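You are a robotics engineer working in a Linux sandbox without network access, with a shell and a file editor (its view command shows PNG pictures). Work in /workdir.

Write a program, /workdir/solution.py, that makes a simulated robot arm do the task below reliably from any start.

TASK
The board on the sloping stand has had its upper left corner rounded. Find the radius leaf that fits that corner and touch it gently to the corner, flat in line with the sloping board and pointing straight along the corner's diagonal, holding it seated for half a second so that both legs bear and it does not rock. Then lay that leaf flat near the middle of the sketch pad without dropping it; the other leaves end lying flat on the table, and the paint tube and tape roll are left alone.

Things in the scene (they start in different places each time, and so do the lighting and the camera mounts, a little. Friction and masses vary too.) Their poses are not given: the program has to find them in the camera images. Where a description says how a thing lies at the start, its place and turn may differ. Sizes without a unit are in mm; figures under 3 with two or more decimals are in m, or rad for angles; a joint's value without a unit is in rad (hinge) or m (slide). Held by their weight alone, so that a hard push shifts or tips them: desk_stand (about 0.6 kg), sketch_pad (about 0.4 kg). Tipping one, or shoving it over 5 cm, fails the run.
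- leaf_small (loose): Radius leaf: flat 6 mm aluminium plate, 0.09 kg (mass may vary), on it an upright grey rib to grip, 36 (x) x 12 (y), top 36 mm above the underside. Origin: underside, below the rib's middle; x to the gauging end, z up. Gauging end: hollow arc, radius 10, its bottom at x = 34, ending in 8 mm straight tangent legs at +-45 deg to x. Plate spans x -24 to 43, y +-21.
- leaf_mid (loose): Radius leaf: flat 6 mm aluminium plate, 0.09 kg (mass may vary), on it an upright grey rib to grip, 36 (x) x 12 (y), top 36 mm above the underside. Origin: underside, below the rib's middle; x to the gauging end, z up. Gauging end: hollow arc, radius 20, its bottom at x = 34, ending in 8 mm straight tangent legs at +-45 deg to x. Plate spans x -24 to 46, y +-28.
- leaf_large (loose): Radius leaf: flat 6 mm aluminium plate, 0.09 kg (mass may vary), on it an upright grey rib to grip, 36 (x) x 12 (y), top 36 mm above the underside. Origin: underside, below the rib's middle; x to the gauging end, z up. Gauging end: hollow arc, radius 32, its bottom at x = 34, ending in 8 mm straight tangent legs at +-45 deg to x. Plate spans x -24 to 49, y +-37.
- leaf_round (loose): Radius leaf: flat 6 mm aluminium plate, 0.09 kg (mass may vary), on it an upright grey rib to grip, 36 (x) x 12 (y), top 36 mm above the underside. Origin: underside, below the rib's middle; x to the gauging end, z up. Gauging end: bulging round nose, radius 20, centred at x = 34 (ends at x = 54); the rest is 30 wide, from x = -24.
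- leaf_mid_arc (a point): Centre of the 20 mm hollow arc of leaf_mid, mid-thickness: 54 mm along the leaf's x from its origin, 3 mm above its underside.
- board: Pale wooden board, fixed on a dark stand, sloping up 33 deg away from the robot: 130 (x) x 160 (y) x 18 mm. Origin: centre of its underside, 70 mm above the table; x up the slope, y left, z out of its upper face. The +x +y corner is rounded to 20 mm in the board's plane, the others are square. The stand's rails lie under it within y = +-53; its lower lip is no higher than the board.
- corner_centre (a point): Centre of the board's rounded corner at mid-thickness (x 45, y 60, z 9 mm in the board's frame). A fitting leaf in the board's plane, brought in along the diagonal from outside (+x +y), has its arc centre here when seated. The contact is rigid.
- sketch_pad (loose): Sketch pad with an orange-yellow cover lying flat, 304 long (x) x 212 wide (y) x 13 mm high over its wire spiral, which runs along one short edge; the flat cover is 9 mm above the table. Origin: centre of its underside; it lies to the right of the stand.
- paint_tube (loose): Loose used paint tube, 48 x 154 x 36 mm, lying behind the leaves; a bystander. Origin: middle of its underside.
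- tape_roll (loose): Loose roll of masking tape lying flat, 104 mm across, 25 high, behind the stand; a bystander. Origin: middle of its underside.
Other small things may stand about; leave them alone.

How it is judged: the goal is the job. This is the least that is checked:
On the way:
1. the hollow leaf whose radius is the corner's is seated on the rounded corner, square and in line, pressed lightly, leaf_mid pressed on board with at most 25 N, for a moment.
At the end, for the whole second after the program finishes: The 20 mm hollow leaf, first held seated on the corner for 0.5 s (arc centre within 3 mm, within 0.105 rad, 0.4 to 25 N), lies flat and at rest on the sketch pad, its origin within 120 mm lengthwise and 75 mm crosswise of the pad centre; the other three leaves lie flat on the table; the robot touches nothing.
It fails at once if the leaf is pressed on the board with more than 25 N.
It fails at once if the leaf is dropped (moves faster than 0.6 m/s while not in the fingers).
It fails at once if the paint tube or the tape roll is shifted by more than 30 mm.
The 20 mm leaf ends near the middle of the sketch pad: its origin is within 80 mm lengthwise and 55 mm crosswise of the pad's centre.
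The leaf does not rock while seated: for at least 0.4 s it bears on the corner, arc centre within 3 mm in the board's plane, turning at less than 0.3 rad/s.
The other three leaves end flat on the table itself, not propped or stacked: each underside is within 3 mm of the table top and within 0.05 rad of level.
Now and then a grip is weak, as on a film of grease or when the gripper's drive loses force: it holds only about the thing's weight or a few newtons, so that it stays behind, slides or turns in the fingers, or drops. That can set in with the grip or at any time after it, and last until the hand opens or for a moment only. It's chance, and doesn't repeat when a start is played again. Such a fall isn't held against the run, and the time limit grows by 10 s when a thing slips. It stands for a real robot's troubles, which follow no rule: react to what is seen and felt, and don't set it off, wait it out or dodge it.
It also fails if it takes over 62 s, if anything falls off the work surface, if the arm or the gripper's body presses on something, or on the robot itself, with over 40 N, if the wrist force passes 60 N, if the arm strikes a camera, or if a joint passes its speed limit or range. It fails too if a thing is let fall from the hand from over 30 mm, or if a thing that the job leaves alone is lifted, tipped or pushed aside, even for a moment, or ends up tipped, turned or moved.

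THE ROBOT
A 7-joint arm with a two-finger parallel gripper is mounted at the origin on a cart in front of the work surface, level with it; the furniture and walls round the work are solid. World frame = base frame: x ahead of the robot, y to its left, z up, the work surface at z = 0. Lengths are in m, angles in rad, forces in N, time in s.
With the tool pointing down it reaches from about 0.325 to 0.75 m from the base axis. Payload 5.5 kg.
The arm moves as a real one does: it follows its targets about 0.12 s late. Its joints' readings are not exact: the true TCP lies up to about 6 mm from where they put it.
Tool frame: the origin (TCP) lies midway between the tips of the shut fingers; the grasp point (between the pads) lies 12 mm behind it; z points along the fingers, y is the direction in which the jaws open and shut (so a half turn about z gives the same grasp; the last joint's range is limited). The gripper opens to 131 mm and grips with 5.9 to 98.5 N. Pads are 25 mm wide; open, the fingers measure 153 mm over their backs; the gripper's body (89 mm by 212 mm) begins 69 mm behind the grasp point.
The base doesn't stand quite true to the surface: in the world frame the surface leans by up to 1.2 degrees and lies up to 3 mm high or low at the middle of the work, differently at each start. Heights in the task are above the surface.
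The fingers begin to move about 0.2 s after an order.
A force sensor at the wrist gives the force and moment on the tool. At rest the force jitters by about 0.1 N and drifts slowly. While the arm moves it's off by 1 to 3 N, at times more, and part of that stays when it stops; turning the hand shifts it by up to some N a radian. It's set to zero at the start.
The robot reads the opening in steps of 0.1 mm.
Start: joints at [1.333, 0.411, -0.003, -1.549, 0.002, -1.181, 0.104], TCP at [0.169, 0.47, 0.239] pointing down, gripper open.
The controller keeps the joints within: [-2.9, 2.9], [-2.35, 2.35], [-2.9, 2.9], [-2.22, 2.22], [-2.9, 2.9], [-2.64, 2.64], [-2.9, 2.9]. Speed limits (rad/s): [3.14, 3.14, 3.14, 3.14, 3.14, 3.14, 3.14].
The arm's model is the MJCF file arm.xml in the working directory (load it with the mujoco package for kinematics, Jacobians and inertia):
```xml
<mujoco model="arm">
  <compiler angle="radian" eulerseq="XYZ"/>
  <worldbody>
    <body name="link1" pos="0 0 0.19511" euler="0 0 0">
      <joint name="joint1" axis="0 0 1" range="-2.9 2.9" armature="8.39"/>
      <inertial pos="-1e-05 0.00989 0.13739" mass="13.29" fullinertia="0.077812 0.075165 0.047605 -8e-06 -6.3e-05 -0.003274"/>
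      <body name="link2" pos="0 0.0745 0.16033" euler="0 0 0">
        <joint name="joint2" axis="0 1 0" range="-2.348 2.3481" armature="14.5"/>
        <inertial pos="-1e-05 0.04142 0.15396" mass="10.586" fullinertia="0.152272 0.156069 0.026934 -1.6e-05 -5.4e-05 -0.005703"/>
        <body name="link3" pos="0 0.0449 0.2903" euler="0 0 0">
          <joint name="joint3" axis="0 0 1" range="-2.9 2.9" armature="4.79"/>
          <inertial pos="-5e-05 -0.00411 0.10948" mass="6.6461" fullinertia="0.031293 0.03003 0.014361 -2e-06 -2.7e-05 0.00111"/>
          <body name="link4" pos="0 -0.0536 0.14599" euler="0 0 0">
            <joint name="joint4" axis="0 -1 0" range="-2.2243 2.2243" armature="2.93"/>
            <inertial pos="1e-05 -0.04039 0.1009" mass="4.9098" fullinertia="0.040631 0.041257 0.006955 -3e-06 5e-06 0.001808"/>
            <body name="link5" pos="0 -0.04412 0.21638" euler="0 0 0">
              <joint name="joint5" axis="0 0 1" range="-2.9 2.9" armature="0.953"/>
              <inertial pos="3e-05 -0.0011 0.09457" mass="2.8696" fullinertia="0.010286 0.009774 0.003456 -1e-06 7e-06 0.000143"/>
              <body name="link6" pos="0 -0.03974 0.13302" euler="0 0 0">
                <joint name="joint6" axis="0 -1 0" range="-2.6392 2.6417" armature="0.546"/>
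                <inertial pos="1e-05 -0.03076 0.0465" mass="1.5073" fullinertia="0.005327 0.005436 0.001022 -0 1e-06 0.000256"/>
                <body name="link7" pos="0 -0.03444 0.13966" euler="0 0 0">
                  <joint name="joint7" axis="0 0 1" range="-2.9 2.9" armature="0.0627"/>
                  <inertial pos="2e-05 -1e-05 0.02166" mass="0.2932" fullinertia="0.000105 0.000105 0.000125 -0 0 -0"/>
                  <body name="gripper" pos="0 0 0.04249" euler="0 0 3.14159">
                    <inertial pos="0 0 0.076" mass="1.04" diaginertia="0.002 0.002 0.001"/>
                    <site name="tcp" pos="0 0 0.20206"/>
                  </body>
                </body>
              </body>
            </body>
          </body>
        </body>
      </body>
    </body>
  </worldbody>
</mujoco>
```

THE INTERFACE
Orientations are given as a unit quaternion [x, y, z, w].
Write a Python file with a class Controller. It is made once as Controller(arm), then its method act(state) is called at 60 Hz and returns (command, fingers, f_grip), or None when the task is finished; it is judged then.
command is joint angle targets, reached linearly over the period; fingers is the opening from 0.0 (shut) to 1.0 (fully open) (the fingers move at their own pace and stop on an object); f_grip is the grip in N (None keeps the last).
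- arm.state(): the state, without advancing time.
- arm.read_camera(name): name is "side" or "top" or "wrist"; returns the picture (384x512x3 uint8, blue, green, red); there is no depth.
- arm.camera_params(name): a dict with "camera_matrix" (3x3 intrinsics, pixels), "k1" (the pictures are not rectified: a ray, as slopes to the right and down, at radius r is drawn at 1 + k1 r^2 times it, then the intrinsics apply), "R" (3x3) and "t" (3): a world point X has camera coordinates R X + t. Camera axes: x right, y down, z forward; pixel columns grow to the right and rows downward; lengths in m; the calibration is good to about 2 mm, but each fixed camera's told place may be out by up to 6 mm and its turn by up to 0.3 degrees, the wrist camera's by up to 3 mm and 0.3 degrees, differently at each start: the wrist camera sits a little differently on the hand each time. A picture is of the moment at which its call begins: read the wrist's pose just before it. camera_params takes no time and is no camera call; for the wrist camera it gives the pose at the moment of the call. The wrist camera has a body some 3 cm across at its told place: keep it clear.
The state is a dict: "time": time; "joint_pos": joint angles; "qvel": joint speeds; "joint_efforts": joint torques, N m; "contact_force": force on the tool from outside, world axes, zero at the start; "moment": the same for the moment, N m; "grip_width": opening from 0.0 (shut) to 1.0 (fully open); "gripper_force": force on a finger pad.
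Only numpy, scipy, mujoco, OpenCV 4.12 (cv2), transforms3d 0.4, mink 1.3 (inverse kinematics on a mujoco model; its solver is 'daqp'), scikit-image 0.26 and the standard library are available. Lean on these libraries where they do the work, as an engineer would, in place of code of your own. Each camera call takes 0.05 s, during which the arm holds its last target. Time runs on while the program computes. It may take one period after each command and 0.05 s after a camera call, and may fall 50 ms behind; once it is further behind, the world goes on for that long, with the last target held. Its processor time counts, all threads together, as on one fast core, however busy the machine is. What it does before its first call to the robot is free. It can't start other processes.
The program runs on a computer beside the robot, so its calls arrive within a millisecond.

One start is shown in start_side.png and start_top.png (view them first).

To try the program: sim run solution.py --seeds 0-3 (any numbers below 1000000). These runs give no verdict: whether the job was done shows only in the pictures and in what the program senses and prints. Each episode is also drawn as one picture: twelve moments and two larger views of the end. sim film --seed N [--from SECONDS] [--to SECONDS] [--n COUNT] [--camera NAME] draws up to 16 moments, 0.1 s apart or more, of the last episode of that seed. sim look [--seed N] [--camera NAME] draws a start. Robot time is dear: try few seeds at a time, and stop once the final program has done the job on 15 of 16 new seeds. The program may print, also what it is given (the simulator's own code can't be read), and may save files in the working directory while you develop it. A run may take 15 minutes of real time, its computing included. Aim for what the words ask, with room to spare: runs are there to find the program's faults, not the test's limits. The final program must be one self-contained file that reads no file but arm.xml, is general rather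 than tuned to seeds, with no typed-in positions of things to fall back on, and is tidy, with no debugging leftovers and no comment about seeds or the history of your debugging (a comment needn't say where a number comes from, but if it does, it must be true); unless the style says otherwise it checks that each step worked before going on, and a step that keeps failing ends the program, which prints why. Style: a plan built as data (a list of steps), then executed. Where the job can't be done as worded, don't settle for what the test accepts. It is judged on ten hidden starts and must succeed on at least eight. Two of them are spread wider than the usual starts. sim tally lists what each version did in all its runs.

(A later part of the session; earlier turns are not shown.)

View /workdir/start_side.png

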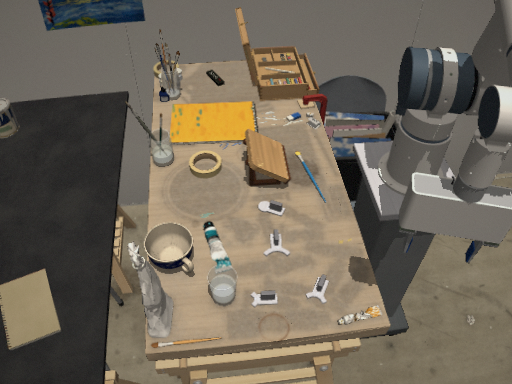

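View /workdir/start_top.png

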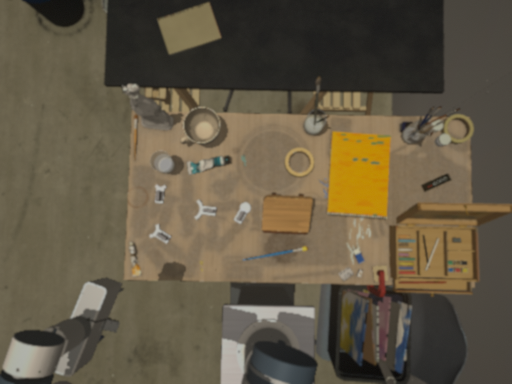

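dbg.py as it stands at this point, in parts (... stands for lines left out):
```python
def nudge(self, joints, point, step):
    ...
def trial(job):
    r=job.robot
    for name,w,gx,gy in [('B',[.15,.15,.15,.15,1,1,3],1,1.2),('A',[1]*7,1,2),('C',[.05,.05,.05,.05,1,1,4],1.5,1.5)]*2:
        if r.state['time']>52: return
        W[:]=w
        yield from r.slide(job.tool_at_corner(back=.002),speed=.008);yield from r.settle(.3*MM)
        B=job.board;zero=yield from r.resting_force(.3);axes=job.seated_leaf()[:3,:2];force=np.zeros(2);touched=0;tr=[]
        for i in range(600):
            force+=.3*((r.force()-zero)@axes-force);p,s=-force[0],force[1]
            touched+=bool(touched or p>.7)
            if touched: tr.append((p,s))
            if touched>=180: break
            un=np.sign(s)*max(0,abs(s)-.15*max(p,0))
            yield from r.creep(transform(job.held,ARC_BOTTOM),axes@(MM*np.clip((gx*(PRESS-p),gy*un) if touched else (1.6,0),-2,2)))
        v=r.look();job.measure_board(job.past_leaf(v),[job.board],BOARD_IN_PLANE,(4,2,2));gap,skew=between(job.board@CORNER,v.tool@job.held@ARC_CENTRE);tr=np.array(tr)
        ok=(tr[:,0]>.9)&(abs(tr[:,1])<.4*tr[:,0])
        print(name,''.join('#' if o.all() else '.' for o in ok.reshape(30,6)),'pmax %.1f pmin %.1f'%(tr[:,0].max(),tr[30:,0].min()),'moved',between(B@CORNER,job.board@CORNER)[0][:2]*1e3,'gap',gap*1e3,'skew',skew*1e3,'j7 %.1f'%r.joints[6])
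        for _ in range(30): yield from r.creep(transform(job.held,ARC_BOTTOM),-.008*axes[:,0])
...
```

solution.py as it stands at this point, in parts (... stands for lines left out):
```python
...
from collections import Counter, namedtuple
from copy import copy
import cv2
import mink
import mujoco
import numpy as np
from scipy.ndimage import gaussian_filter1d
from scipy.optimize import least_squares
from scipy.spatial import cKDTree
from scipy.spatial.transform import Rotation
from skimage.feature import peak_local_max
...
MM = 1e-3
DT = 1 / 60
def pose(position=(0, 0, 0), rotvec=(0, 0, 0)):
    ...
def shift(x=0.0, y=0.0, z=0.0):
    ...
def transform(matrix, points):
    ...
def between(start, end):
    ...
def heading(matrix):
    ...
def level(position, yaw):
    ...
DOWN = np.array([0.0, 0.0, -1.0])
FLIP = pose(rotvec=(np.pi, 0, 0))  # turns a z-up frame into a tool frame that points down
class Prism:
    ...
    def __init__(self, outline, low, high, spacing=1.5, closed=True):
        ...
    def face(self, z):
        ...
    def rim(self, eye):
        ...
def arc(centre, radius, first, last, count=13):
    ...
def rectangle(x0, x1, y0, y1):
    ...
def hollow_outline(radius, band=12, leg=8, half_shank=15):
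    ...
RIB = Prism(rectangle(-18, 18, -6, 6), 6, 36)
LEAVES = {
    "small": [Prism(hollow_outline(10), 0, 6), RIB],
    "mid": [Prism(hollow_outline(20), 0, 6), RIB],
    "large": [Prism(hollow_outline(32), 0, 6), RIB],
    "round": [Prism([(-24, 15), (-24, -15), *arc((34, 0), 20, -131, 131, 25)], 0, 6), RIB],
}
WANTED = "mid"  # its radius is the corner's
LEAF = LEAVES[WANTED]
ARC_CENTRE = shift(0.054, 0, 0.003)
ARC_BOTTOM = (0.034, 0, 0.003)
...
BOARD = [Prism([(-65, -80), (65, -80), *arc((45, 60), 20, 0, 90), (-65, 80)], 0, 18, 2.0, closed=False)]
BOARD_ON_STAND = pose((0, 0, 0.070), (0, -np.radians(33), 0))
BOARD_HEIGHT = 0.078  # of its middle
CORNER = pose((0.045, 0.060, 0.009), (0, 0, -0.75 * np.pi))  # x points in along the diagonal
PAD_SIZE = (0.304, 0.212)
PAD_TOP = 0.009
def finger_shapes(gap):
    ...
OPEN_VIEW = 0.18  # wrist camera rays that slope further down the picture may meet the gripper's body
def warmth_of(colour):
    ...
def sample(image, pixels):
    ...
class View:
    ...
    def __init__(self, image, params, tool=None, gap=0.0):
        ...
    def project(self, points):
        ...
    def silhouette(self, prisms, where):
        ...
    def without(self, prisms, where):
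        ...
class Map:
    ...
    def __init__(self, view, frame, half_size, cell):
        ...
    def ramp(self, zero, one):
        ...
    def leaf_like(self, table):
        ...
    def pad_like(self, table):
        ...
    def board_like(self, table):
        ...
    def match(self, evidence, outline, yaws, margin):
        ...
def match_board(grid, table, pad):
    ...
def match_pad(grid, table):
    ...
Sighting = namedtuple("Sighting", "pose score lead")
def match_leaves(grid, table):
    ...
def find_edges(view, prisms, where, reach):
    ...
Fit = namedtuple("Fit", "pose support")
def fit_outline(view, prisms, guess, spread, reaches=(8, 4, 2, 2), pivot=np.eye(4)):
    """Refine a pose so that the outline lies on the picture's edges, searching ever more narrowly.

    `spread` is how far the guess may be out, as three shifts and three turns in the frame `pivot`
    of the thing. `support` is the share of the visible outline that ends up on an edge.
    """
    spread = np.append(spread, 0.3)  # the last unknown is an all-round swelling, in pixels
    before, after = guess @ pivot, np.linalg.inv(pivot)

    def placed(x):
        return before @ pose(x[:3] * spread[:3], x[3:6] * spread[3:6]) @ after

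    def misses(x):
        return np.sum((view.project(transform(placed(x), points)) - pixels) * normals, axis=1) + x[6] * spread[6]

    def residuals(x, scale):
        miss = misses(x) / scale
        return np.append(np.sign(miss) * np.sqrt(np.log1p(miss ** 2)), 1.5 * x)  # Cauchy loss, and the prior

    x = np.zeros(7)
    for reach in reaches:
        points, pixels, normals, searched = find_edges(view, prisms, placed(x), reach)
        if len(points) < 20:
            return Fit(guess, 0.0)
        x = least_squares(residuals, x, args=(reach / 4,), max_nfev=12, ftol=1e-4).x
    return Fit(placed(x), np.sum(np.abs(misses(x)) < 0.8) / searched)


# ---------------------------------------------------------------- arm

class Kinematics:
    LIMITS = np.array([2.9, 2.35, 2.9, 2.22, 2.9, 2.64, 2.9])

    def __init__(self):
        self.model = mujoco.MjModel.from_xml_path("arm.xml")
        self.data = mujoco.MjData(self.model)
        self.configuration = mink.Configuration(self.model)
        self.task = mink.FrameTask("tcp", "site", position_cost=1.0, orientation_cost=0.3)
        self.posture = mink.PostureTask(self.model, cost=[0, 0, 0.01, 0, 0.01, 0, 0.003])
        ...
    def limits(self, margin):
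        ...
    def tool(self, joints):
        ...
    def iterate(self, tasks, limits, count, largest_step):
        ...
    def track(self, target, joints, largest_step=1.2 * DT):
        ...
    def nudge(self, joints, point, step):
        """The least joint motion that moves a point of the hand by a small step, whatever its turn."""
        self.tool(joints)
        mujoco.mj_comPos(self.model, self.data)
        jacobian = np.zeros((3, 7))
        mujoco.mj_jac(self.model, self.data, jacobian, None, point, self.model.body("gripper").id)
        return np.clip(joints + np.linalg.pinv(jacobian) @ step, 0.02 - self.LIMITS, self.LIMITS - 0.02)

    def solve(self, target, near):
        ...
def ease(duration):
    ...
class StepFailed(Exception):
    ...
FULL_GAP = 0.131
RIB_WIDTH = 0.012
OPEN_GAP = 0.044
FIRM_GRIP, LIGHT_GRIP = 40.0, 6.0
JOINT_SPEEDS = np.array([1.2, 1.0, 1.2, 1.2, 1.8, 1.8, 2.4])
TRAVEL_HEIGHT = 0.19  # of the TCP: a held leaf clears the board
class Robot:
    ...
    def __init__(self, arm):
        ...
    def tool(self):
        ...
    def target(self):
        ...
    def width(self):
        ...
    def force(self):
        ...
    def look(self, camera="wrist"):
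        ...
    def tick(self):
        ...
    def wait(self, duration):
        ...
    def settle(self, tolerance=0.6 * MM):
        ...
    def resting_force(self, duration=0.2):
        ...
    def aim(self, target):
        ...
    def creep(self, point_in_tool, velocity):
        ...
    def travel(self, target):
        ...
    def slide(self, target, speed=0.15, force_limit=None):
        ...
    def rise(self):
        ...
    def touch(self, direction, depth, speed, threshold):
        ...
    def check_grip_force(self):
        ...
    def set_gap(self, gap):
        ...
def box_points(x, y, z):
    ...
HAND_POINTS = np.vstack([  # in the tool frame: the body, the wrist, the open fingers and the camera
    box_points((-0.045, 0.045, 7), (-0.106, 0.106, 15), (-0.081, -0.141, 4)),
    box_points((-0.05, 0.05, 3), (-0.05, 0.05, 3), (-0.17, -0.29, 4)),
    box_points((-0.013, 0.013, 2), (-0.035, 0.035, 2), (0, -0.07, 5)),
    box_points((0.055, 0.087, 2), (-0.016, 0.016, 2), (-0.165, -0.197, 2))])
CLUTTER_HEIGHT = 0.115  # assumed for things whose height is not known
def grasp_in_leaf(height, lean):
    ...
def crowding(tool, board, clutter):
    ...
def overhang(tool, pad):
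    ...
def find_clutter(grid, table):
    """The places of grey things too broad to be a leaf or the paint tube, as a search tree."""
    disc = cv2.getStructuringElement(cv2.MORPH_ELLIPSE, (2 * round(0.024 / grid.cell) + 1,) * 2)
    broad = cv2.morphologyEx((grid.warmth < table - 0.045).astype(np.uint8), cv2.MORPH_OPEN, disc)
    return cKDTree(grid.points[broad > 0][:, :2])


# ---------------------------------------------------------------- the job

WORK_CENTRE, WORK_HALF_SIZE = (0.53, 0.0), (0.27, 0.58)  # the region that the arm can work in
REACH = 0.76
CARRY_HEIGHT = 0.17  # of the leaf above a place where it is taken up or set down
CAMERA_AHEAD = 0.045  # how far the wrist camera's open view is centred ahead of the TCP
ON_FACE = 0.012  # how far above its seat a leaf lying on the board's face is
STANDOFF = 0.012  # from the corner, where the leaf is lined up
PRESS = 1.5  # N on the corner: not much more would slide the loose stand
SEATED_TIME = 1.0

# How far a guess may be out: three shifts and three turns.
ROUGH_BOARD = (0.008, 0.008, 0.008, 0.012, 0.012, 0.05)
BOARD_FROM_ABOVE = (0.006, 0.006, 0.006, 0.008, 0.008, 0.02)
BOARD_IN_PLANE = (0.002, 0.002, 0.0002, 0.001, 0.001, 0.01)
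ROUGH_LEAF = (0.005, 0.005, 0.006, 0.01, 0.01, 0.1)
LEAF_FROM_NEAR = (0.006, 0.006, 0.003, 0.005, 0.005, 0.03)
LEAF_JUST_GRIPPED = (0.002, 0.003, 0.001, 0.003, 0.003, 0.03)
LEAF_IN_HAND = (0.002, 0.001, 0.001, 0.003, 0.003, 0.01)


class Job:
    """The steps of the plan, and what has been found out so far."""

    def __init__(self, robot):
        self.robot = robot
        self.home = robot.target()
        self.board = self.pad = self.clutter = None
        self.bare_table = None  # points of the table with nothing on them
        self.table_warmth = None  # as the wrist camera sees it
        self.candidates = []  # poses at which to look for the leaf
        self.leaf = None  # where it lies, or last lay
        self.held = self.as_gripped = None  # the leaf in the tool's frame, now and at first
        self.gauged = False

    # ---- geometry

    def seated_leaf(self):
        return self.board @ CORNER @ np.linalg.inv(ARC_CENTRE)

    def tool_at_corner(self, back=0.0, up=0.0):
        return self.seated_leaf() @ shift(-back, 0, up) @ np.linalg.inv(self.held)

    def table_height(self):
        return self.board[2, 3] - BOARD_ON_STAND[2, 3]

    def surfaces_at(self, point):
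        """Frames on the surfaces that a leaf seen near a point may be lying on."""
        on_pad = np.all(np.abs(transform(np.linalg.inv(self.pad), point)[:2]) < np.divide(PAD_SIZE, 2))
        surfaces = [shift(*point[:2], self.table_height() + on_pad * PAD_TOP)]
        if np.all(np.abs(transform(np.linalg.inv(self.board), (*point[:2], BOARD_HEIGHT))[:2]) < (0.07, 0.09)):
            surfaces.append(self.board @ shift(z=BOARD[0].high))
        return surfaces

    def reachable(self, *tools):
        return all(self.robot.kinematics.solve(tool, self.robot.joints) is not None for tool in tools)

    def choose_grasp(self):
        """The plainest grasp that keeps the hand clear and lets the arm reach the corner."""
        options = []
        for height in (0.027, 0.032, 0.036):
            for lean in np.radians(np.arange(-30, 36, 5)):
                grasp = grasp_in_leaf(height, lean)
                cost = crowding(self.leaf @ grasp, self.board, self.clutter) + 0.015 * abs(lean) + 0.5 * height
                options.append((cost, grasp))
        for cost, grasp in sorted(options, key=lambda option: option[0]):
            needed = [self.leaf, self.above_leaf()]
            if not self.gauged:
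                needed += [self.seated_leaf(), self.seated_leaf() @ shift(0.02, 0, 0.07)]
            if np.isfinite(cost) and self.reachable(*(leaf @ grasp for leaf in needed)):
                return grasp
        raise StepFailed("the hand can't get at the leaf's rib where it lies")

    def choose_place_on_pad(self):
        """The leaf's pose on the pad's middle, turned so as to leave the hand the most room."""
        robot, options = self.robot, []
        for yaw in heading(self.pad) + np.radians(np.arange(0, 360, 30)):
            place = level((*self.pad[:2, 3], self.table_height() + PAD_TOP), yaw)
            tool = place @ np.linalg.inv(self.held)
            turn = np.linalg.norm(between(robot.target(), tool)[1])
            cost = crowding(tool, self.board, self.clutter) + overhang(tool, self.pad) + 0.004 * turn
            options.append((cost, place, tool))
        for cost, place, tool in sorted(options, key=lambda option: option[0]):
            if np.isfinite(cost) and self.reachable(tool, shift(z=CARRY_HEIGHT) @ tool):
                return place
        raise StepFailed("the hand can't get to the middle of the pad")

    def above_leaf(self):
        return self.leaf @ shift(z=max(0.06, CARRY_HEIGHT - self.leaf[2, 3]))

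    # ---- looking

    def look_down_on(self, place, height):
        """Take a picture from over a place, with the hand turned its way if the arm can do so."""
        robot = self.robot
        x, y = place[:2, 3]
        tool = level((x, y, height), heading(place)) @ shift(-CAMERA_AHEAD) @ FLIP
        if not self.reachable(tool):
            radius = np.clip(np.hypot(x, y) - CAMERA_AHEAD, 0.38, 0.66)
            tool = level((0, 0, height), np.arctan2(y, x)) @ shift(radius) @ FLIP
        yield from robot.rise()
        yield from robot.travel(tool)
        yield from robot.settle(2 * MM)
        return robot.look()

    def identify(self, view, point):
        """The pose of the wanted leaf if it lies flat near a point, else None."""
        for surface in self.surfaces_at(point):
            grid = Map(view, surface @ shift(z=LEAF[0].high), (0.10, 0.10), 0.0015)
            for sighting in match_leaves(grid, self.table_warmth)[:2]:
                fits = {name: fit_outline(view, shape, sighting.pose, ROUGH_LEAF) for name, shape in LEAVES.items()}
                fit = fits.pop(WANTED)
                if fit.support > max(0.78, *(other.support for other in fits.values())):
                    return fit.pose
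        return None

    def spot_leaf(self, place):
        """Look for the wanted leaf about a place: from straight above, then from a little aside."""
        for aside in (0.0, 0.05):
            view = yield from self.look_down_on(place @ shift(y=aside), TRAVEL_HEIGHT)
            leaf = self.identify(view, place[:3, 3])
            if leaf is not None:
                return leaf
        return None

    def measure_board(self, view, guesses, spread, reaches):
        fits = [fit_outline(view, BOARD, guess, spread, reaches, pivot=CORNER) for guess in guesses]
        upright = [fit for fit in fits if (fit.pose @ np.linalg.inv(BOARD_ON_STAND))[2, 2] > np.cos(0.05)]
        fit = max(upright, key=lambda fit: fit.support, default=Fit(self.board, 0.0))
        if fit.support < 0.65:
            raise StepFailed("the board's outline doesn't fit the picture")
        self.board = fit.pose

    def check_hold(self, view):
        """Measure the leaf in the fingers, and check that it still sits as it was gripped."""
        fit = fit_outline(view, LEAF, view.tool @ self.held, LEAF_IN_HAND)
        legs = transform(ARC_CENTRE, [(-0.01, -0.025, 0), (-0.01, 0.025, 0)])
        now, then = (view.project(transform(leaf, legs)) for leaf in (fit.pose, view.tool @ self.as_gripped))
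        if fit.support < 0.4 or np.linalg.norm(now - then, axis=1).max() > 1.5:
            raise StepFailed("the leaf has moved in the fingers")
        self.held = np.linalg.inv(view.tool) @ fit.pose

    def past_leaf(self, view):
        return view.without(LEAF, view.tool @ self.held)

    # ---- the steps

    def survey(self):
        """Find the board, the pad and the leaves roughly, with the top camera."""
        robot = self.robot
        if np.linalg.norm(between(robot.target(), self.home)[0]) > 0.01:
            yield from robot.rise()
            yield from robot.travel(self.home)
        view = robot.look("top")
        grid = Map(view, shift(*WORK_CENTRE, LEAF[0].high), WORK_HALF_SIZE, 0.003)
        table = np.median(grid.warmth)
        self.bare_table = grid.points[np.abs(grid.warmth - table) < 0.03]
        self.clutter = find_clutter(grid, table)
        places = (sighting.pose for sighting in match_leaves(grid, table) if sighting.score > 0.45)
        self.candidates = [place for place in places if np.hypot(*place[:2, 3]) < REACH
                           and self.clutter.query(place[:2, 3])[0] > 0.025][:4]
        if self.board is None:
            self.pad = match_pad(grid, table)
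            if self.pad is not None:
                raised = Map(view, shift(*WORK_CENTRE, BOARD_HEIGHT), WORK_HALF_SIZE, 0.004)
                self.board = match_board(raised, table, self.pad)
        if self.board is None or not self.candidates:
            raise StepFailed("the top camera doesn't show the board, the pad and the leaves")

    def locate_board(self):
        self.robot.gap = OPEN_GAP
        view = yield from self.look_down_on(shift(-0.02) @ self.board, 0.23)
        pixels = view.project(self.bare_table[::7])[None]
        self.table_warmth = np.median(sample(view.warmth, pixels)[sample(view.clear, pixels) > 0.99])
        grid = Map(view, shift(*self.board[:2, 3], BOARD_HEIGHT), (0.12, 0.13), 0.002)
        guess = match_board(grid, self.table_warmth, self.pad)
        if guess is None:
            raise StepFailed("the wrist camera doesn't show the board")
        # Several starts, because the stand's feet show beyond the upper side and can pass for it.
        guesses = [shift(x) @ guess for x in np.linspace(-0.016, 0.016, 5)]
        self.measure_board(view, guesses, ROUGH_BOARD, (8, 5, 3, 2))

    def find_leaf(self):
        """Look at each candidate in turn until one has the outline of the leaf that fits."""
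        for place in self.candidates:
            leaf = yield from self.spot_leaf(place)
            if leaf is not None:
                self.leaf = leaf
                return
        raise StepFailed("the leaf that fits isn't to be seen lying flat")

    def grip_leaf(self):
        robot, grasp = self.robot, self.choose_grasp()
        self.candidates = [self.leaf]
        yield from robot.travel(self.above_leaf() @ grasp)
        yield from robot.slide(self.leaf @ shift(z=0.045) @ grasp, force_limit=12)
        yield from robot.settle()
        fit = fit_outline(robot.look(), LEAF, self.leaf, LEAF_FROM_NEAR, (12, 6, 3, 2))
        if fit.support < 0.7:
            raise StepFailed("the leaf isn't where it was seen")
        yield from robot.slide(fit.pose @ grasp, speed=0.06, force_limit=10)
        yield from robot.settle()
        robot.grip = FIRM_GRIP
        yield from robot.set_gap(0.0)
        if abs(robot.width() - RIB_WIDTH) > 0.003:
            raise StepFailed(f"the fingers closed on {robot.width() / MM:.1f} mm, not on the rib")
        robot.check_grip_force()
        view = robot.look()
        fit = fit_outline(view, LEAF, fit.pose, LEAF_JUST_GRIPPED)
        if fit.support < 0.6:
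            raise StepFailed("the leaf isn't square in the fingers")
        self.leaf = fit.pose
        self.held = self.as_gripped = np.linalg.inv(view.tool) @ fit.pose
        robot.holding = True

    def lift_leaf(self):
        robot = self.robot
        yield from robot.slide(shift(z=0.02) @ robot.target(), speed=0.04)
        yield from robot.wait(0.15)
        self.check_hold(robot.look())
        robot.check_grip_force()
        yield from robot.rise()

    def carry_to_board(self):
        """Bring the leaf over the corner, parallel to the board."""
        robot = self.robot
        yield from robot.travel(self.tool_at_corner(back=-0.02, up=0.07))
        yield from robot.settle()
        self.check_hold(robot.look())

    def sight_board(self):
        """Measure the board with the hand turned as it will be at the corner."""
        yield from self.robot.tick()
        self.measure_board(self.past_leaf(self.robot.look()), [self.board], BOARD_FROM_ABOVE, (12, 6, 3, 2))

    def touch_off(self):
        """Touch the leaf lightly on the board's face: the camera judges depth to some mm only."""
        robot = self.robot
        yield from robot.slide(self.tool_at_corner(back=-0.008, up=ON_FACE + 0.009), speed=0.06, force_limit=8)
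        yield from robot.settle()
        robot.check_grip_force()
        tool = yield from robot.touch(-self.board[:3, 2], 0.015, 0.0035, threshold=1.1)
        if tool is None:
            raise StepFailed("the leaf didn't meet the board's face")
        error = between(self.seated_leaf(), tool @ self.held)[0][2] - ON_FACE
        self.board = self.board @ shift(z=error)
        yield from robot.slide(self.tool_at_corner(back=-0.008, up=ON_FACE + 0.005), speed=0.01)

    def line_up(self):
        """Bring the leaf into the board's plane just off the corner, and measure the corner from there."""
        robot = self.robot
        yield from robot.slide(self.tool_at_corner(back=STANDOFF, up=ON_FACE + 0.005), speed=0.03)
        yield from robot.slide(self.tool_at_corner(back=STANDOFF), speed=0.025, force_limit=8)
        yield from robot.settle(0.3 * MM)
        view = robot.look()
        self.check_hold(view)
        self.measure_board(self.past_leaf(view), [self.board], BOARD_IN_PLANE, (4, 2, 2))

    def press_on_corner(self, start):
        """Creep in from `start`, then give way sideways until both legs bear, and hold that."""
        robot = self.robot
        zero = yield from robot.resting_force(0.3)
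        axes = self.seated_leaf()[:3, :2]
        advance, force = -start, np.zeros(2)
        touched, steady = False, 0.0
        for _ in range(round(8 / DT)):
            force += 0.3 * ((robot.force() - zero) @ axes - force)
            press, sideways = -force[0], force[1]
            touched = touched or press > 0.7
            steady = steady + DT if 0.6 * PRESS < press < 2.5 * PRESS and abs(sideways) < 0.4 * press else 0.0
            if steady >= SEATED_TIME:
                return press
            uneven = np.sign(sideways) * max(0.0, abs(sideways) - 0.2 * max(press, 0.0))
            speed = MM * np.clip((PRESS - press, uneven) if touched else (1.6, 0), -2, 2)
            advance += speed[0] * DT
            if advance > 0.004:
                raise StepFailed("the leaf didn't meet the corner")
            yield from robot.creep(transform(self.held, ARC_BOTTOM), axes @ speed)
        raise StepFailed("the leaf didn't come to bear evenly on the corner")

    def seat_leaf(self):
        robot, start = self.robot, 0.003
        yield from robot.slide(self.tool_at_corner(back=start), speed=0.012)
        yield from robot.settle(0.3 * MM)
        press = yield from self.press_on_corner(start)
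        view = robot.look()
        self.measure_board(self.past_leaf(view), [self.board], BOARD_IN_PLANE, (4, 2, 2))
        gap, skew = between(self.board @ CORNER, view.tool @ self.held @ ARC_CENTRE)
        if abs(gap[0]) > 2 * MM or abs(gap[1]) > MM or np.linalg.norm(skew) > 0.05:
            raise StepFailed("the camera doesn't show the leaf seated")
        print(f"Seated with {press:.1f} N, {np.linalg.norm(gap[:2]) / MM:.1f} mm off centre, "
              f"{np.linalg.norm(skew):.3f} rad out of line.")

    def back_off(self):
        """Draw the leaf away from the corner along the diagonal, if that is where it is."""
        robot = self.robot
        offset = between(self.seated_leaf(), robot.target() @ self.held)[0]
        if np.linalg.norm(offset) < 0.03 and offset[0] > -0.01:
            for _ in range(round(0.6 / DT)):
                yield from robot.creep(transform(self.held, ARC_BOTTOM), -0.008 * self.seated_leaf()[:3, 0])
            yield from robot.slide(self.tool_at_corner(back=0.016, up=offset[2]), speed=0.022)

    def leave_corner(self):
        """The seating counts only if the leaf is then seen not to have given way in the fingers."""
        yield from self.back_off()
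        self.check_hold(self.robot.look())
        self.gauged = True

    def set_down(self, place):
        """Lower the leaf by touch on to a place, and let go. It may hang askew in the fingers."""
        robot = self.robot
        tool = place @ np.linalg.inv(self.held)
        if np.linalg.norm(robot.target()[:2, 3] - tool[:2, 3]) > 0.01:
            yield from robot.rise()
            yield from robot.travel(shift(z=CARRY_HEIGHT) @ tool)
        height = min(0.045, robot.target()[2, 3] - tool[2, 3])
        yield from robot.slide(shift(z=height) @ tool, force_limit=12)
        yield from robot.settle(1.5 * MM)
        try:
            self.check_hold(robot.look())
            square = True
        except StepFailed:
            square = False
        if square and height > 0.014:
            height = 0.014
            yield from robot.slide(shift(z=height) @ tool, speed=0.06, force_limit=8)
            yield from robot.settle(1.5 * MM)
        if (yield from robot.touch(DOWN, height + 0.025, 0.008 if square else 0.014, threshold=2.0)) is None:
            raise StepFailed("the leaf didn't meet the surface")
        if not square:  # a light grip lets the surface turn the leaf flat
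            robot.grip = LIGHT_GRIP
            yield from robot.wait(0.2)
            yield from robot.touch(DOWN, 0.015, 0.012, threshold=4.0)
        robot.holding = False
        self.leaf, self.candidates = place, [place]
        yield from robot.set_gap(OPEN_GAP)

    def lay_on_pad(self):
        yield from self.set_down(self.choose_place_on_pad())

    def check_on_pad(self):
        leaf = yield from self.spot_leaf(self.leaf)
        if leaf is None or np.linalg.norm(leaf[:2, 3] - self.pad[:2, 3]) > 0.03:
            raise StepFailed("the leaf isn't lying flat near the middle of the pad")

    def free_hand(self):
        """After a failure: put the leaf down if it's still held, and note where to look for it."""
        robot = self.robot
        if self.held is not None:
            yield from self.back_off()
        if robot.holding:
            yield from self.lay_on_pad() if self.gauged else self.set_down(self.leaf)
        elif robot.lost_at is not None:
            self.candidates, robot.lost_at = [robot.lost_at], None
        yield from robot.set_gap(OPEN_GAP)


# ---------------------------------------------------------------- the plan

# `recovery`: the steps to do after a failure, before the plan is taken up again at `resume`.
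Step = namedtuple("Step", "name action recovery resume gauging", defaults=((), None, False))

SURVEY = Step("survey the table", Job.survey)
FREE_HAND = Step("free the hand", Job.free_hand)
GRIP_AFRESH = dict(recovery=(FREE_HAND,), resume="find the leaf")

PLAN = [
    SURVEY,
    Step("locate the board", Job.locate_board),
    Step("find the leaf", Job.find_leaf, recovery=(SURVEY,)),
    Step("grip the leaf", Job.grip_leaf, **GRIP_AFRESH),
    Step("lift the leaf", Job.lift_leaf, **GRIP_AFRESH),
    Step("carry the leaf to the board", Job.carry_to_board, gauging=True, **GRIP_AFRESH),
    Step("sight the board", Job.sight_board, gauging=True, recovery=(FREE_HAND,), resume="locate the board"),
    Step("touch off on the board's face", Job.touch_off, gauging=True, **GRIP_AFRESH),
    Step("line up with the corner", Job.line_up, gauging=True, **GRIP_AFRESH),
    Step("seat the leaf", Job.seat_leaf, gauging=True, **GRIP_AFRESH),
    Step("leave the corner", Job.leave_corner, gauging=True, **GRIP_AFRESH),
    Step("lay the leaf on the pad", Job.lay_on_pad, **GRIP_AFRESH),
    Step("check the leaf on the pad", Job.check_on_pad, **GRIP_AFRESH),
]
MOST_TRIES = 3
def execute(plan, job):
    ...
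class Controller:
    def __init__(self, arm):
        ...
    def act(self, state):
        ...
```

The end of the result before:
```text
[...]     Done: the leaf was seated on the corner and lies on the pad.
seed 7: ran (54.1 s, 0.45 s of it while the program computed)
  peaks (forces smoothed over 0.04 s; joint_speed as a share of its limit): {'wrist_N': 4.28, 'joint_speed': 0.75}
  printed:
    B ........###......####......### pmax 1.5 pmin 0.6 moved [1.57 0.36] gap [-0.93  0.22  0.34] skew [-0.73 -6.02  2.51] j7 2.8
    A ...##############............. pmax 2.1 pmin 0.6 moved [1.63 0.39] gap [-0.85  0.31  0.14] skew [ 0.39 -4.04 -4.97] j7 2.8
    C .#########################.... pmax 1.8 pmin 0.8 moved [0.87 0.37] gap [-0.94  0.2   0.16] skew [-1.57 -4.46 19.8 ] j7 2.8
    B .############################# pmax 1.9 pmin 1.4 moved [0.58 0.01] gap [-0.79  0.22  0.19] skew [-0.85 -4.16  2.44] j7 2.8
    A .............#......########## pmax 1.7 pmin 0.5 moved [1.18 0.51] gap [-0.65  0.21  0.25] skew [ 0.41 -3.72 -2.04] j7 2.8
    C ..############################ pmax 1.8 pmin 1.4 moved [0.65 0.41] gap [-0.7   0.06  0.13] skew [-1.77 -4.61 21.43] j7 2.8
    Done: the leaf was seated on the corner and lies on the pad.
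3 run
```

```bash
cd /workdir; python - <<'E'
s=open('dbg.py').read()
s=s.replace("[('B',[.15,.15,.15,.15,1,1,3],1,1.2),('A',[1]*7,1,2),('C',[.05,.05,.05,.05,1,1,4],1.5,1.5)]*2","[('A',[1]*7,1.5,2),('B',[.2,.2,.2,.2,1,1,2],1.5,2)]*3")
s=s.replace("gx*(PRESS-p)","gx*(np.clip(p,1.8,3)-p)").replace("touched>=180","touched>=150").replace("reshape(30,6)","reshape(25,6)")
open('dbg.py','w').write(s)
E
cat solution.py dbg.py > dev.py; sim run dev.py --seeds 3006,3007,7 | grep -v drawn
```

```text
seed 3006: ran (54.17 s, 0.17 s of it while the program computed)
  peaks (forces smoothed over 0.04 s; joint_speed as a share of its limit): {'wrist_N': 2.37, 'joint_speed': 0.75}
  printed:
    A .....#################### pmax 2.6 pmin 1.3 moved [2.01 0.19] gap [-0.59 -0.05  0.11] skew [-0.09 -5.68 -7.39] j7 2.6
    B .######################## pmax 2.4 pmin 1.1 moved [1.47 0.32] gap [-0.49 -0.07  0.09] skew [-1.12 -6.13  1.99] j7 2.5
    A ......#######..########## pmax 2.4 pmin 1.2 moved [2.15 0.69] gap [-0.33 -0.11  0.15] skew [ 0.51 -6.23 -3.53] j7 2.5
    B ...###################### pmax 2.4 pmin 1.6 moved [1.41 0.49] gap [-0.19 -0.13  0.14] skew [-1.07 -6.49  3.95] j7 2.5
    A ...###################### pmax 2.6 pmin 2.0 moved [2.1  0.24] gap [-0.02 -0.17  0.16] skew [-0.23 -6.74 -6.1 ] j7 2.5
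    B ....###########.......### pmax 2.5 pmin 1.2 moved [1.64 0.48] gap [ 0.09 -0.23  0.16] skew [-1.58 -7.63  3.5 ] j7 2.5
    Done: the leaf was seated on the corner and lies on the pad.
seed 3007: ran (56.07 s, 0.38 s of it while the program computed)
  peaks (forces smoothed over 0.04 s; joint_speed as a share of its limit): {'wrist_N': 3.2, 'joint_speed': 0.77}
  printed:
    A ...###################### pmax 2.3 pmin 1.8 moved [1.37 0.34] gap [-0.19  0.06  0.08] skew [ 0.53 -4.2  -6.69] j7 1.9
    B ....##################### pmax 2.6 pmin 1.9 moved [ 1.67 -0.02] gap [-0.04  0.07  0.1 ] skew [-1.69 -5.32 -2.84] j7 1.9
    A .##############...####### pmax 2.2 pmin 1.7 moved [2.19 0.2 ] gap [0.19 0.1  0.25] skew [ 0.12 -5.82 -8.84] j7 1.9
    B ...###################### pmax 2.4 pmin 1.4 moved [2.12 0.19] gap [0.4  0.05 0.22] skew [-0.84 -6.34 -3.64] j7 1.9
    A .######################## pmax 2.3 pmin 2.0 moved [1.38 0.12] gap [ 0.48 -0.01  0.12] skew [-0.06 -5.21 -6.04] j7 1.9
    B ...##################.... pmax 2.5 pmin 0.7 moved [1.79 0.42] gap [0.58 0.16 0.19] skew [-0.34 -6.1   1.1 ] j7 1.9
    Done: the leaf was seated on the corner and lies on the pad.
seed 7: ran (54.54 s, 0.33 s of it while the program computed)
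  peaks (forces smoothed over 0.04 s; joint_speed as a share of its limit): {'wrist_N': 13.79, 'joint_speed': 0.76}
  printed:
    7.6 s: 'lift the leaf' failed: the leaf has left the fingers
    A ........########.....#### pmax 1.9 pmin 0.9 moved [1.95 0.3 ] gap [-0.49  0.41  0.23] skew [ 0.32 -5.18 -7.54] j7 2.8
    B ......################### pmax 2.0 pmin 1.4 moved [ 1.   -0.04] gap [-0.39  0.2   0.22] skew [-1.06 -5.71  0.82] j7 2.8
    A ........###########...... pmax 2.0 pmin 0.7 moved [1.6  0.54] gap [-0.39  0.28  0.29] skew [ 0.48 -4.72 -3.54] j7 2.8
    B ....##################### pmax 1.9 pmin 1.4 moved [ 0.96 -0.05] gap [-0.2   0.15  0.24] skew [-1.34 -6.13  0.13] j7 2.8
    A ...........#......####### pmax 1.8 pmin 0.7 moved [2.66 1.15] gap [-0.02  0.16  0.41] skew [ 0.89 -6.82 -3.11] j7 2.8
    Done: the leaf was seated on the corner and lies on the pad.
3 run
```

```bash
cd /workdir; python - <<'E'
s=open('solution.py').read()
def rep(a,b):
    global s
    assert s.count(a)==1,(s.count(a),a); s=s.replace(a,b)
rep("2.64, 2.9])\n","2.64, 2.9])\n    NIMBLENESS = np.array([0.2, 0.2, 0.2, 0.2, 1, 1, 2])  # the big joints stick and slip at a creep\n")
rep('"""The least joint motion that moves a point of the hand by a small step, whatever its turn."""','"""Move a point of the hand by a small step, whatever its turn, mainly with the wrist."""')
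rep("        return np.clip(joints + np.linalg.pinv(jacobian) @ step,","        change = self.NIMBLENESS * (np.linalg.pinv(jacobian * self.NIMBLENESS) @ step)\n        return np.clip(joints + change,")
rep("PRESS = 1.5  # N on the corner: not much more would slide the loose stand\nSEATED_TIME = 1.0","PRESS = (1.8, 3.0)  # N on the corner: the loose stand begins to slide at about this\nSEATED_TIME = 0.8")
rep("steady + DT if 0.6 * PRESS < press < 2.5 * PRESS and abs(sideways) < 0.4 * press else 0.0","steady + DT if 0.9 < press < 5 and abs(sideways) < 0.42 * press else 0.0")
rep("0.2 * max(press, 0.0))","0.15 * max(press, 0.0))")
rep("            speed = MM * np.clip((PRESS - press, uneven) if touched else (1.6, 0), -2, 2)\n","            wanting = np.clip(press, *PRESS) - press\n            speed = MM * np.clip((1.5 * wanting, 2 * uneven) if touched else (1.6, 0), -2, 2)\n")
rep("if advance > 0.004:","if advance > 0.005:")
rep("range(round(8 / DT))","range(round(6 / DT))")
rep('''        yield from robot.slide(self.tool_at_corner(back=STANDOFF, up=ON_FACE + 0.005), speed=0.03)
''','')
rep('''up=ON_FACE + 0.005), speed=0.01)
''','''up=ON_FACE + 0.005), speed=0.01)
        yield from robot.slide(self.tool_at_corner(back=STANDOFF, up=ON_FACE + 0.005), speed=0.03)
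''')
rep('''        yield from robot.settle(0.3 * MM)
        view = robot.look()
        self.check_hold(view)
''','''        yield from robot.settle(0.3 * MM)
        robot.check_grip_force()
        view = robot.look()
        self.check_hold(view)
''')
rep('''Job.seat_leaf, gauging=True, **GRIP_AFRESH)''','''Job.seat_leaf, gauging=True, recovery=(BACK_OFF,), resume="line up with the corner")''')
rep('''GRIP_AFRESH = dict(recovery=(FREE_HAND,), resume="find the leaf")\n''','''GRIP_AFRESH = dict(recovery=(FREE_HAND,), resume="find the leaf")\nBACK_OFF = Step("back off the corner", Job.back_off, **GRIP_AFRESH)\n''')
open('solution.py','w').write(s)
E
awk 'length>120' solution.py; sim run solution.py --seeds 4000-4007 | grep -v drawn
```

```text
seed 4000: ran (32.34 s, 0.34 s of it while the program computed)
  peaks (forces smoothed over 0.04 s; joint_speed as a share of its limit): {'wrist_N': 3.92, 'joint_speed': 0.76}
  printed:
    Seated with 2.6 N, 0.2 mm off centre, 0.007 rad out of line.
    Done: the leaf was seated on the corner and lies on the pad.
seed 4001: ran (56.5 s, 0.47 s of it while the program computed)
  peaks (forces smoothed over 0.04 s; joint_speed as a share of its limit): {'wrist_N': 15.97, 'joint_speed': 0.75}
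  printed:
    17.4 s: 'line up with the corner' failed: the grip has weakened to 20.0 N
    Seated with 1.5 N, 0.5 mm off centre, 0.008 rad out of line.
    Done: the leaf was seated on the corner and lies on the pad.
seed 4002: ran (34.33 s, 0.34 s of it while the program computed)
  peaks (forces smoothed over 0.04 s; joint_speed as a share of its limit): {'wrist_N': 4.47, 'joint_speed': 0.75}
  printed:
    Seated with 1.1 N, 0.2 mm off centre, 0.009 rad out of line.
    Done: the leaf was seated on the corner and lies on the pad.
seed 4003: ran (34.92 s, 0.42 s of it while the program computed)
  peaks (forces smoothed over 0.04 s; joint_speed as a share of its limit): {'wrist_N': 3.75, 'joint_speed': 0.77}
  printed:
    Seated with 1.8 N, 0.5 mm off centre, 0.006 rad out of line.
    Done: the leaf was seated on the corner and lies on the pad.
seed 4004: ran (33.37 s, 0.33 s of it while the program computed)
  peaks (forces smoothed over 0.04 s; joint_speed as a share of its limit): {'wrist_N': 4.31, 'joint_speed': 0.76}
  printed:
    Seated with 1.5 N, 0.6 mm off centre, 0.010 rad out of line.
    Done: the leaf was seated on the corner and lies on the pad.
seed 4005: ran (56.58 s, 0.53 s of it while the program computed)
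  peaks (forces smoothed over 0.04 s; joint_speed as a share of its limit): {'wrist_N': 4.71, 'joint_speed': 0.77}
  printed:
    14.0 s: 'touch off on the board's face' failed: the grip has weakened to 17.3 N
    Seated with 2.0 N, 0.3 mm off centre, 0.007 rad out of line.
    Done: the leaf was seated on the corner and lies on the pad.
seed 4006: ran (36.99 s, 0.39 s of it while the program computed)
  peaks (forces smoothed over 0.04 s; joint_speed as a share of its limit): {'wrist_N': 4.79, 'joint_speed': 0.79}
  printed:
    Seated with 2.0 N, 0.1 mm off centre, 0.009 rad out of line.
    Done: the leaf was seated on the corner and lies on the pad.
seed 4007: ran (42.0 s, 0.3 s of it while the program computed)
  peaks (forces smoothed over 0.04 s; joint_speed as a share of its limit): {'wrist_N': 22.01, 'joint_speed': 0.75}
  printed:
    7.3 s: 'lift the leaf' failed: the leaf has moved in the fingers
    Seated with 1.6 N, 0.4 mm off centre, 0.007 rad out of line.
    Done: the leaf was seated on the corner and lies on the pad.
8 run
```

```bash
cd /workdir; sim run solution.py --seeds 4008-4015 | grep -v drawn; python - <<'E'
import cv2,glob,os,numpy as np
ims=[]
for s in range(4000,4016):
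    f=max(glob.glob(f'pics/film_*_{s}.png'),key=os.path.getmtime);im=cv2.imread(f)
    a=np.hstack([im[0:225,0:300][50:215,70:250],im[450:675,900:1200][50:215,70:250]]);a=cv2.resize(a,None,fx=1.4,fy=1.4);b=cv2.resize(im[675:990,0:600],(504,265));c=np.vstack([a,b]);cv2.putText(c,str(s),(4,20),0,.7,(255,255,255),2);ims.append(c)
cv2.imwrite('m0.png',np.vstack([np.hstack(ims[i:i+4]) for i in range(0,16,4)]))
E
```

View /workdir/m0.png

```text
seed 4008: ran (33.28 s, 0.23 s of it while the program computed)
  peaks (forces smoothed over 0.04 s; joint_speed as a share of its limit): {'wrist_N': 5.26, 'joint_speed': 0.8}
  printed:
    Seated with 2.0 N, 0.2 mm off centre, 0.008 rad out of line.
    Done: the leaf was seated on the corner and lies on the pad.
seed 4009: ran (46.07 s, 0.52 s of it while the program computed)
  peaks (forces smoothed over 0.04 s; joint_speed as a share of its limit): {'wrist_N': 4.21, 'joint_speed': 0.77}
  printed:
    8.0 s: 'lift the leaf' failed: the grip has weakened to 22.9 N
    Seated with 1.8 N, 0.4 mm off centre, 0.013 rad out of line.
    Done: the leaf was seated on the corner and lies on the pad.
seed 4010: ran (35.38 s, 0.34 s of it while the program computed)
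  peaks (forces smoothed over 0.04 s; joint_speed as a share of its limit): {'wrist_N': 4.16, 'joint_speed': 0.75}
  printed:
    Seated with 2.2 N, 0.6 mm off centre, 0.008 rad out of line.
    Done: the leaf was seated on the corner and lies on the pad.
seed 4011: ran (32.91 s, 0.56 s of it while the program computed)
  peaks (forces smoothed over 0.04 s; joint_speed as a share of its limit): {'wrist_N': 3.6, 'joint_speed': 0.74}
  printed:
    Seated with 1.9 N, 0.4 mm off centre, 0.009 rad out of line.
    Done: the leaf was seated on the corner and lies on the pad.
seed 4012: ran (36.63 s, 0.41 s of it while the program computed)
  peaks (forces smoothed over 0.04 s; joint_speed as a share of its limit): {'wrist_N': 4.64, 'joint_speed': 0.76}
  printed:
    Seated with 2.0 N, 0.4 mm off centre, 0.010 rad out of line.
    Done: the leaf was seated on the corner and lies on the pad.
seed 4013: ran (33.39 s, 0.47 s of it while the program computed)
  peaks (forces smoothed over 0.04 s; joint_speed as a share of its limit): {'wrist_N': 3.48, 'joint_speed': 0.76}
  printed:
    Seated with 2.3 N, 0.3 mm off centre, 0.009 rad out of line.
    Done: the leaf was seated on the corner and lies on the pad.
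seed 4014: ran (32.11 s, 0.51 s of it while the program computed)
  peaks (forces smoothed over 0.04 s; joint_speed as a share of its limit): {'wrist_N': 4.28, 'joint_speed': 0.75}
  printed:
    Seated with 1.8 N, 0.2 mm off centre, 0.008 rad out of line.
    Done: the leaf was seated on the corner and lies on the pad.
seed 4015: ran (33.32 s, 0.35 s of it while the program computed)
  peaks (forces smoothed over 0.04 s; joint_speed as a share of its limit): {'wrist_N': 4.81, 'joint_speed': 0.76}
  printed:
    Seated with 2.4 N, 1.1 mm off centre, 0.009 rad out of line.
    Done: the leaf was seated on the corner and lies on the pad.
8 run
```

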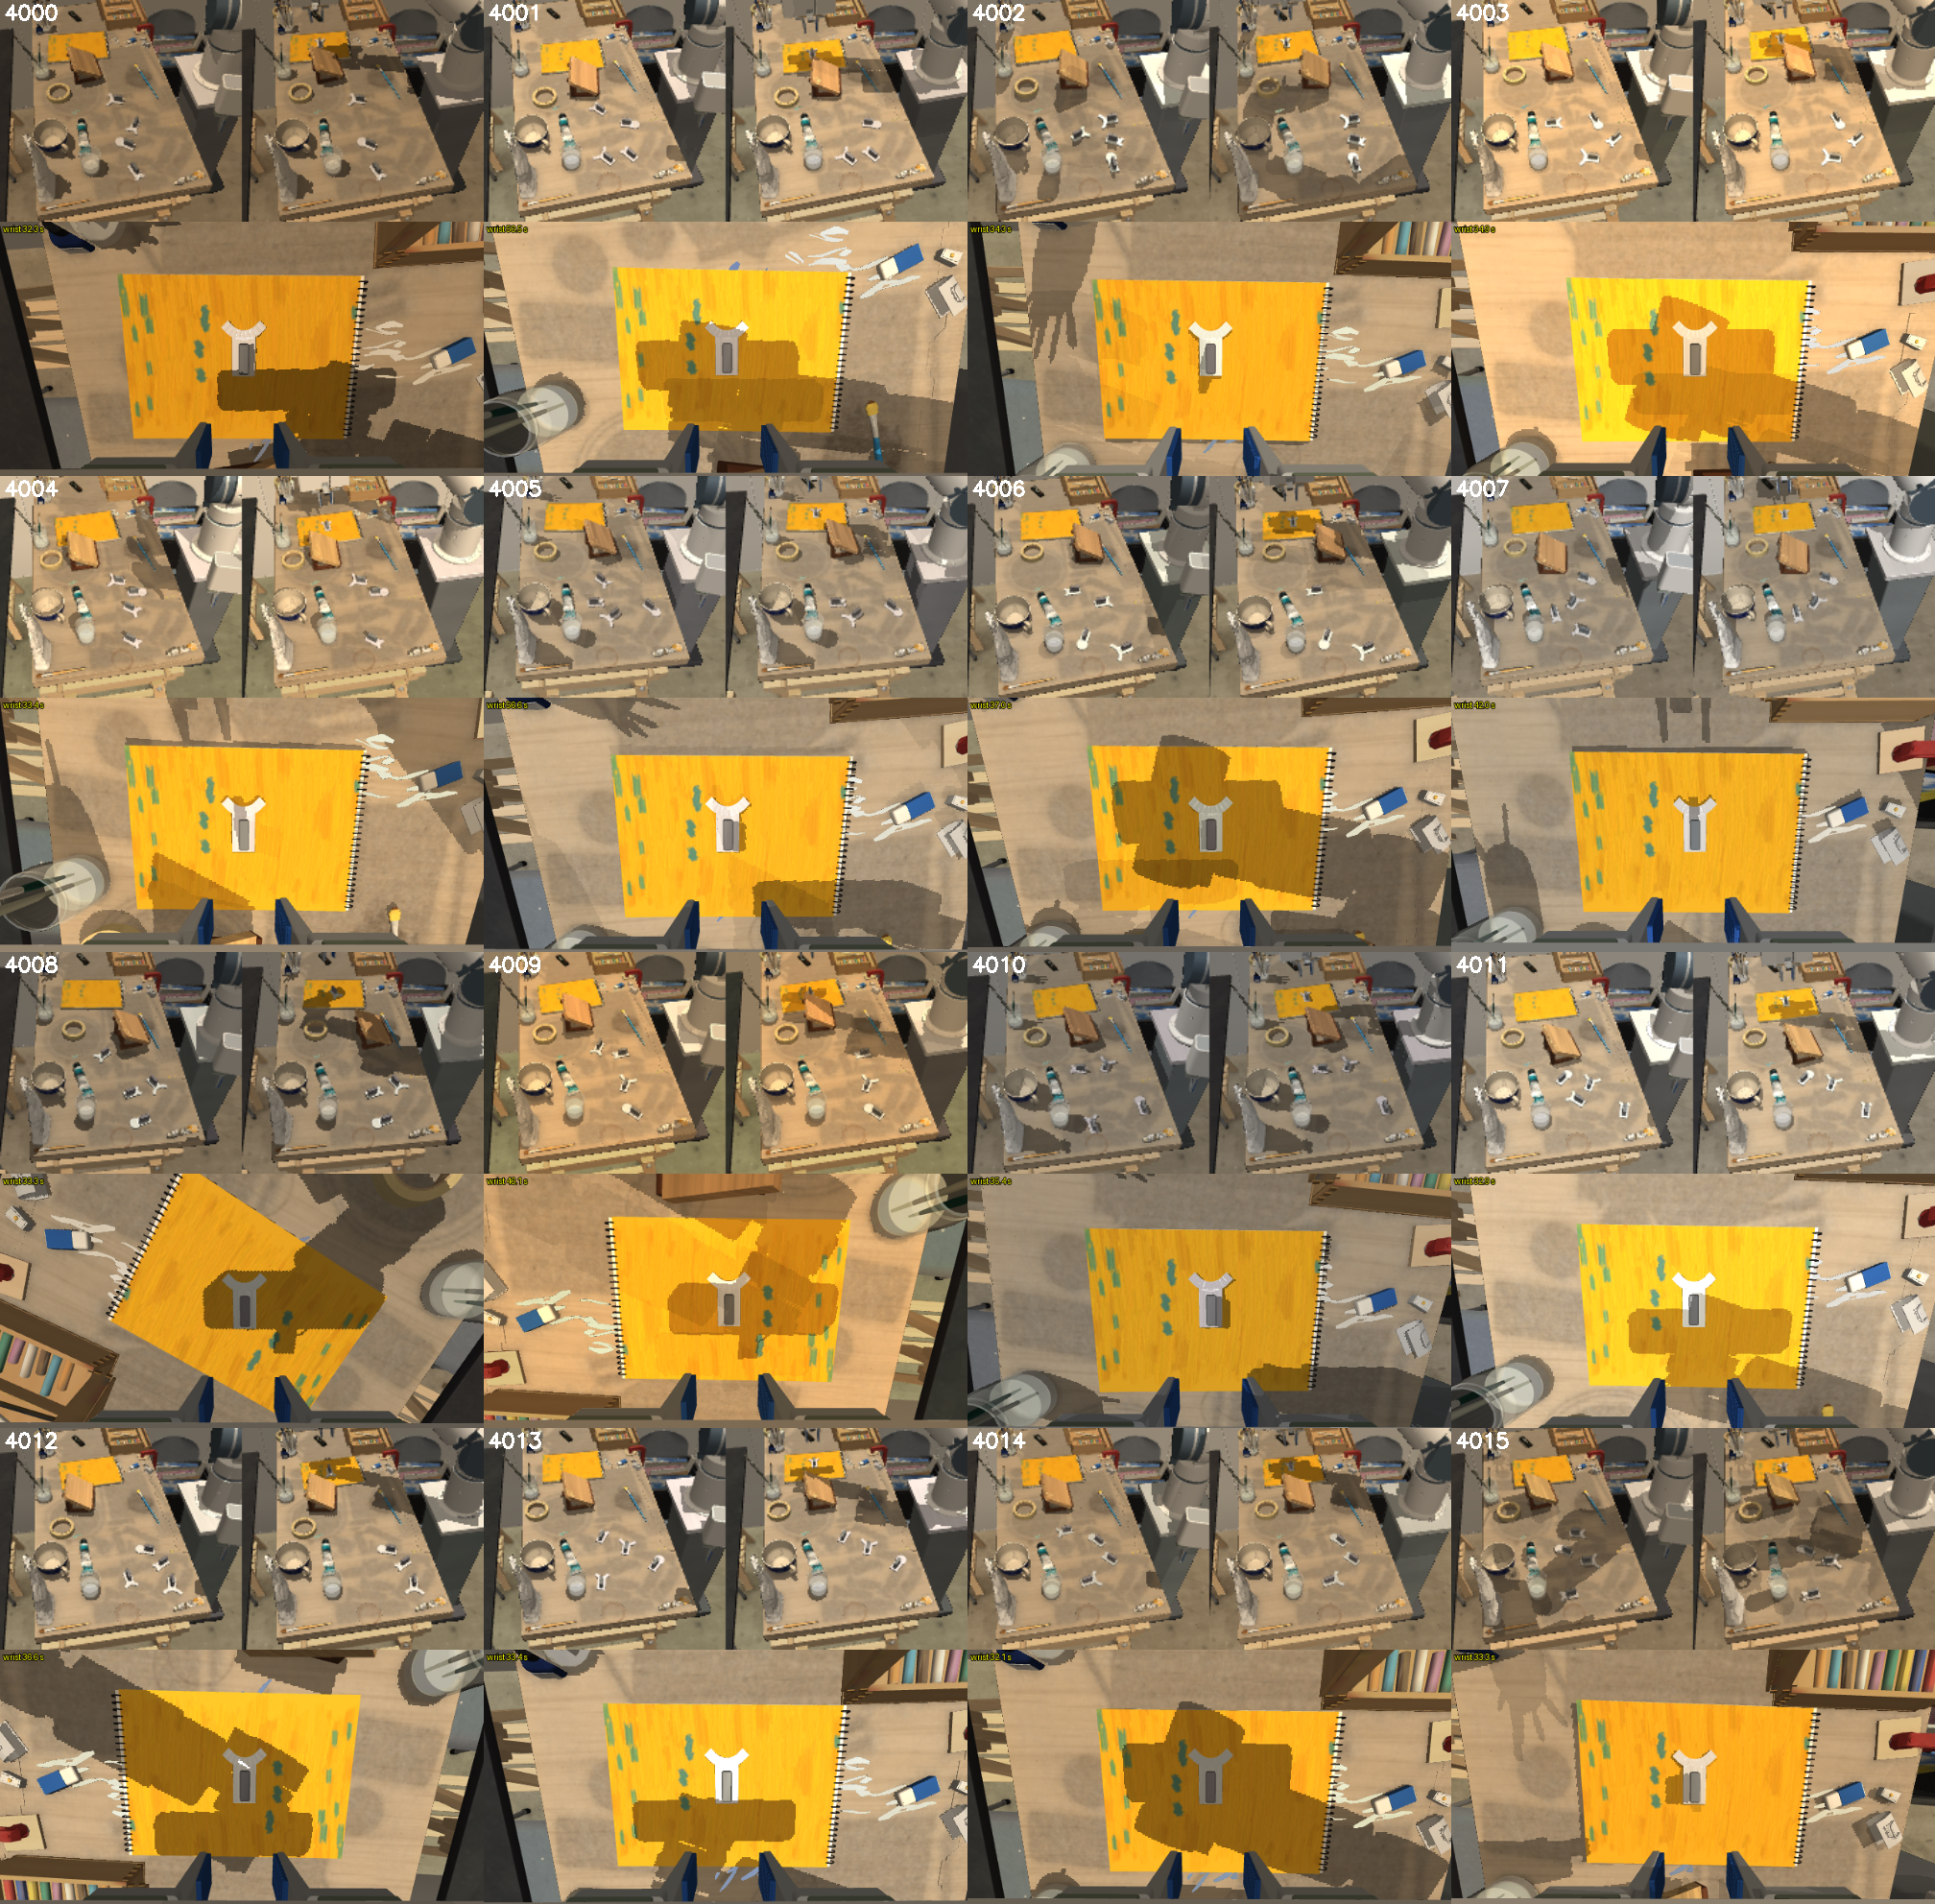

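```bash
cd /workdir; grep -nE "print\(|note\(|TRACE|STEPS|seed|pickle|open\(" solution.py; wc -l solution.py; sim tally | tail -15; mkdir -p dev_files; mv after.py c.py dbg.py dev.py devtail.py drop.py k.py lg.py m.py m?.png probe.py show.py src.py stat.py_ touch.py tt.py tv.py data tops dev_files/; ls
```

```text
910:        print(f"Seated with {press:.1f} N, {np.linalg.norm(gap[:2]) / MM:.1f} mm off centre, "
1017:            print(f"{job.robot.state['time']:.1f} s: '{step.name}' failed: {failure}")
1019:                print(f"Stopping: '{step.name}' has failed {MOST_TRIES} times.")
1023:    print("Done: the leaf was seated on the corner and lies on the pad.")
1037 solution.py
versions 1-9: 24 runs
version 10, dev.py: 2 runs, on seeds 8-9; peak wrist force 5 N, highest fall 130 mm, largest shift of a thing to be left alone 0 mm
version 11, dev.py: 2 runs, on seeds 10-11; peak wrist force 42 N, highest fall 85 mm, largest shift of a thing to be left alone 3 mm
version 12, dev.py: 1 runs, on seeds 12; peak wrist force 2 N, highest fall 81 mm, largest shift of a thing to be left alone 0 mm
version 13, solution.py: 4 runs, on seeds 9,100,132,139; peak wrist force 38 N, highest fall 2 mm, largest shift of a thing to be left alone 0 mm
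version 14, dev.py: 1 runs, on seeds 132; peak wrist force 41 N, highest fall 0 mm, largest shift of a thing to be left alone 0 mm
version 15, solution.py: 9 runs, on seeds 132,2000-2007; peak wrist force 6 N, highest fall 0 mm, largest shift of a thing to be left alone 0 mm
version 16, dev.py: 1 runs, on seeds 2000; peak wrist force 11 N, highest fall 0 mm, largest shift of a thing to be left alone 0 mm
version 17, solution.py: 8 runs, on seeds 3000-3007; peak wrist force 14 N, highest fall 0 mm, largest shift of a thing to be left alone 0 mm
version 18, dev.py: 2 runs, on seeds 3006-3007; peak wrist force 4 N, highest fall 0 mm, largest shift of a thing to be left alone 0 mm
version 19, dev.py: 3 runs, on seeds 7,3006-3007; peak wrist force 4 N, highest fall 0 mm, largest shift of a thing to be left alone 0 mm
version 20, dev.py: 3 runs, on seeds 7,3006-3007; peak wrist force 14 N, highest fall 0 mm, largest shift of a thing to be left alone 0 mm
version 21, solution.py as it stands: 16 runs, on seeds 4000-4015; peak wrist force 22 N, highest fall 0 mm, largest shift of a thing to be left alone 0 mm
arm.xml
dev_files
pics
solution.py
start_side.png
start_top.png
```

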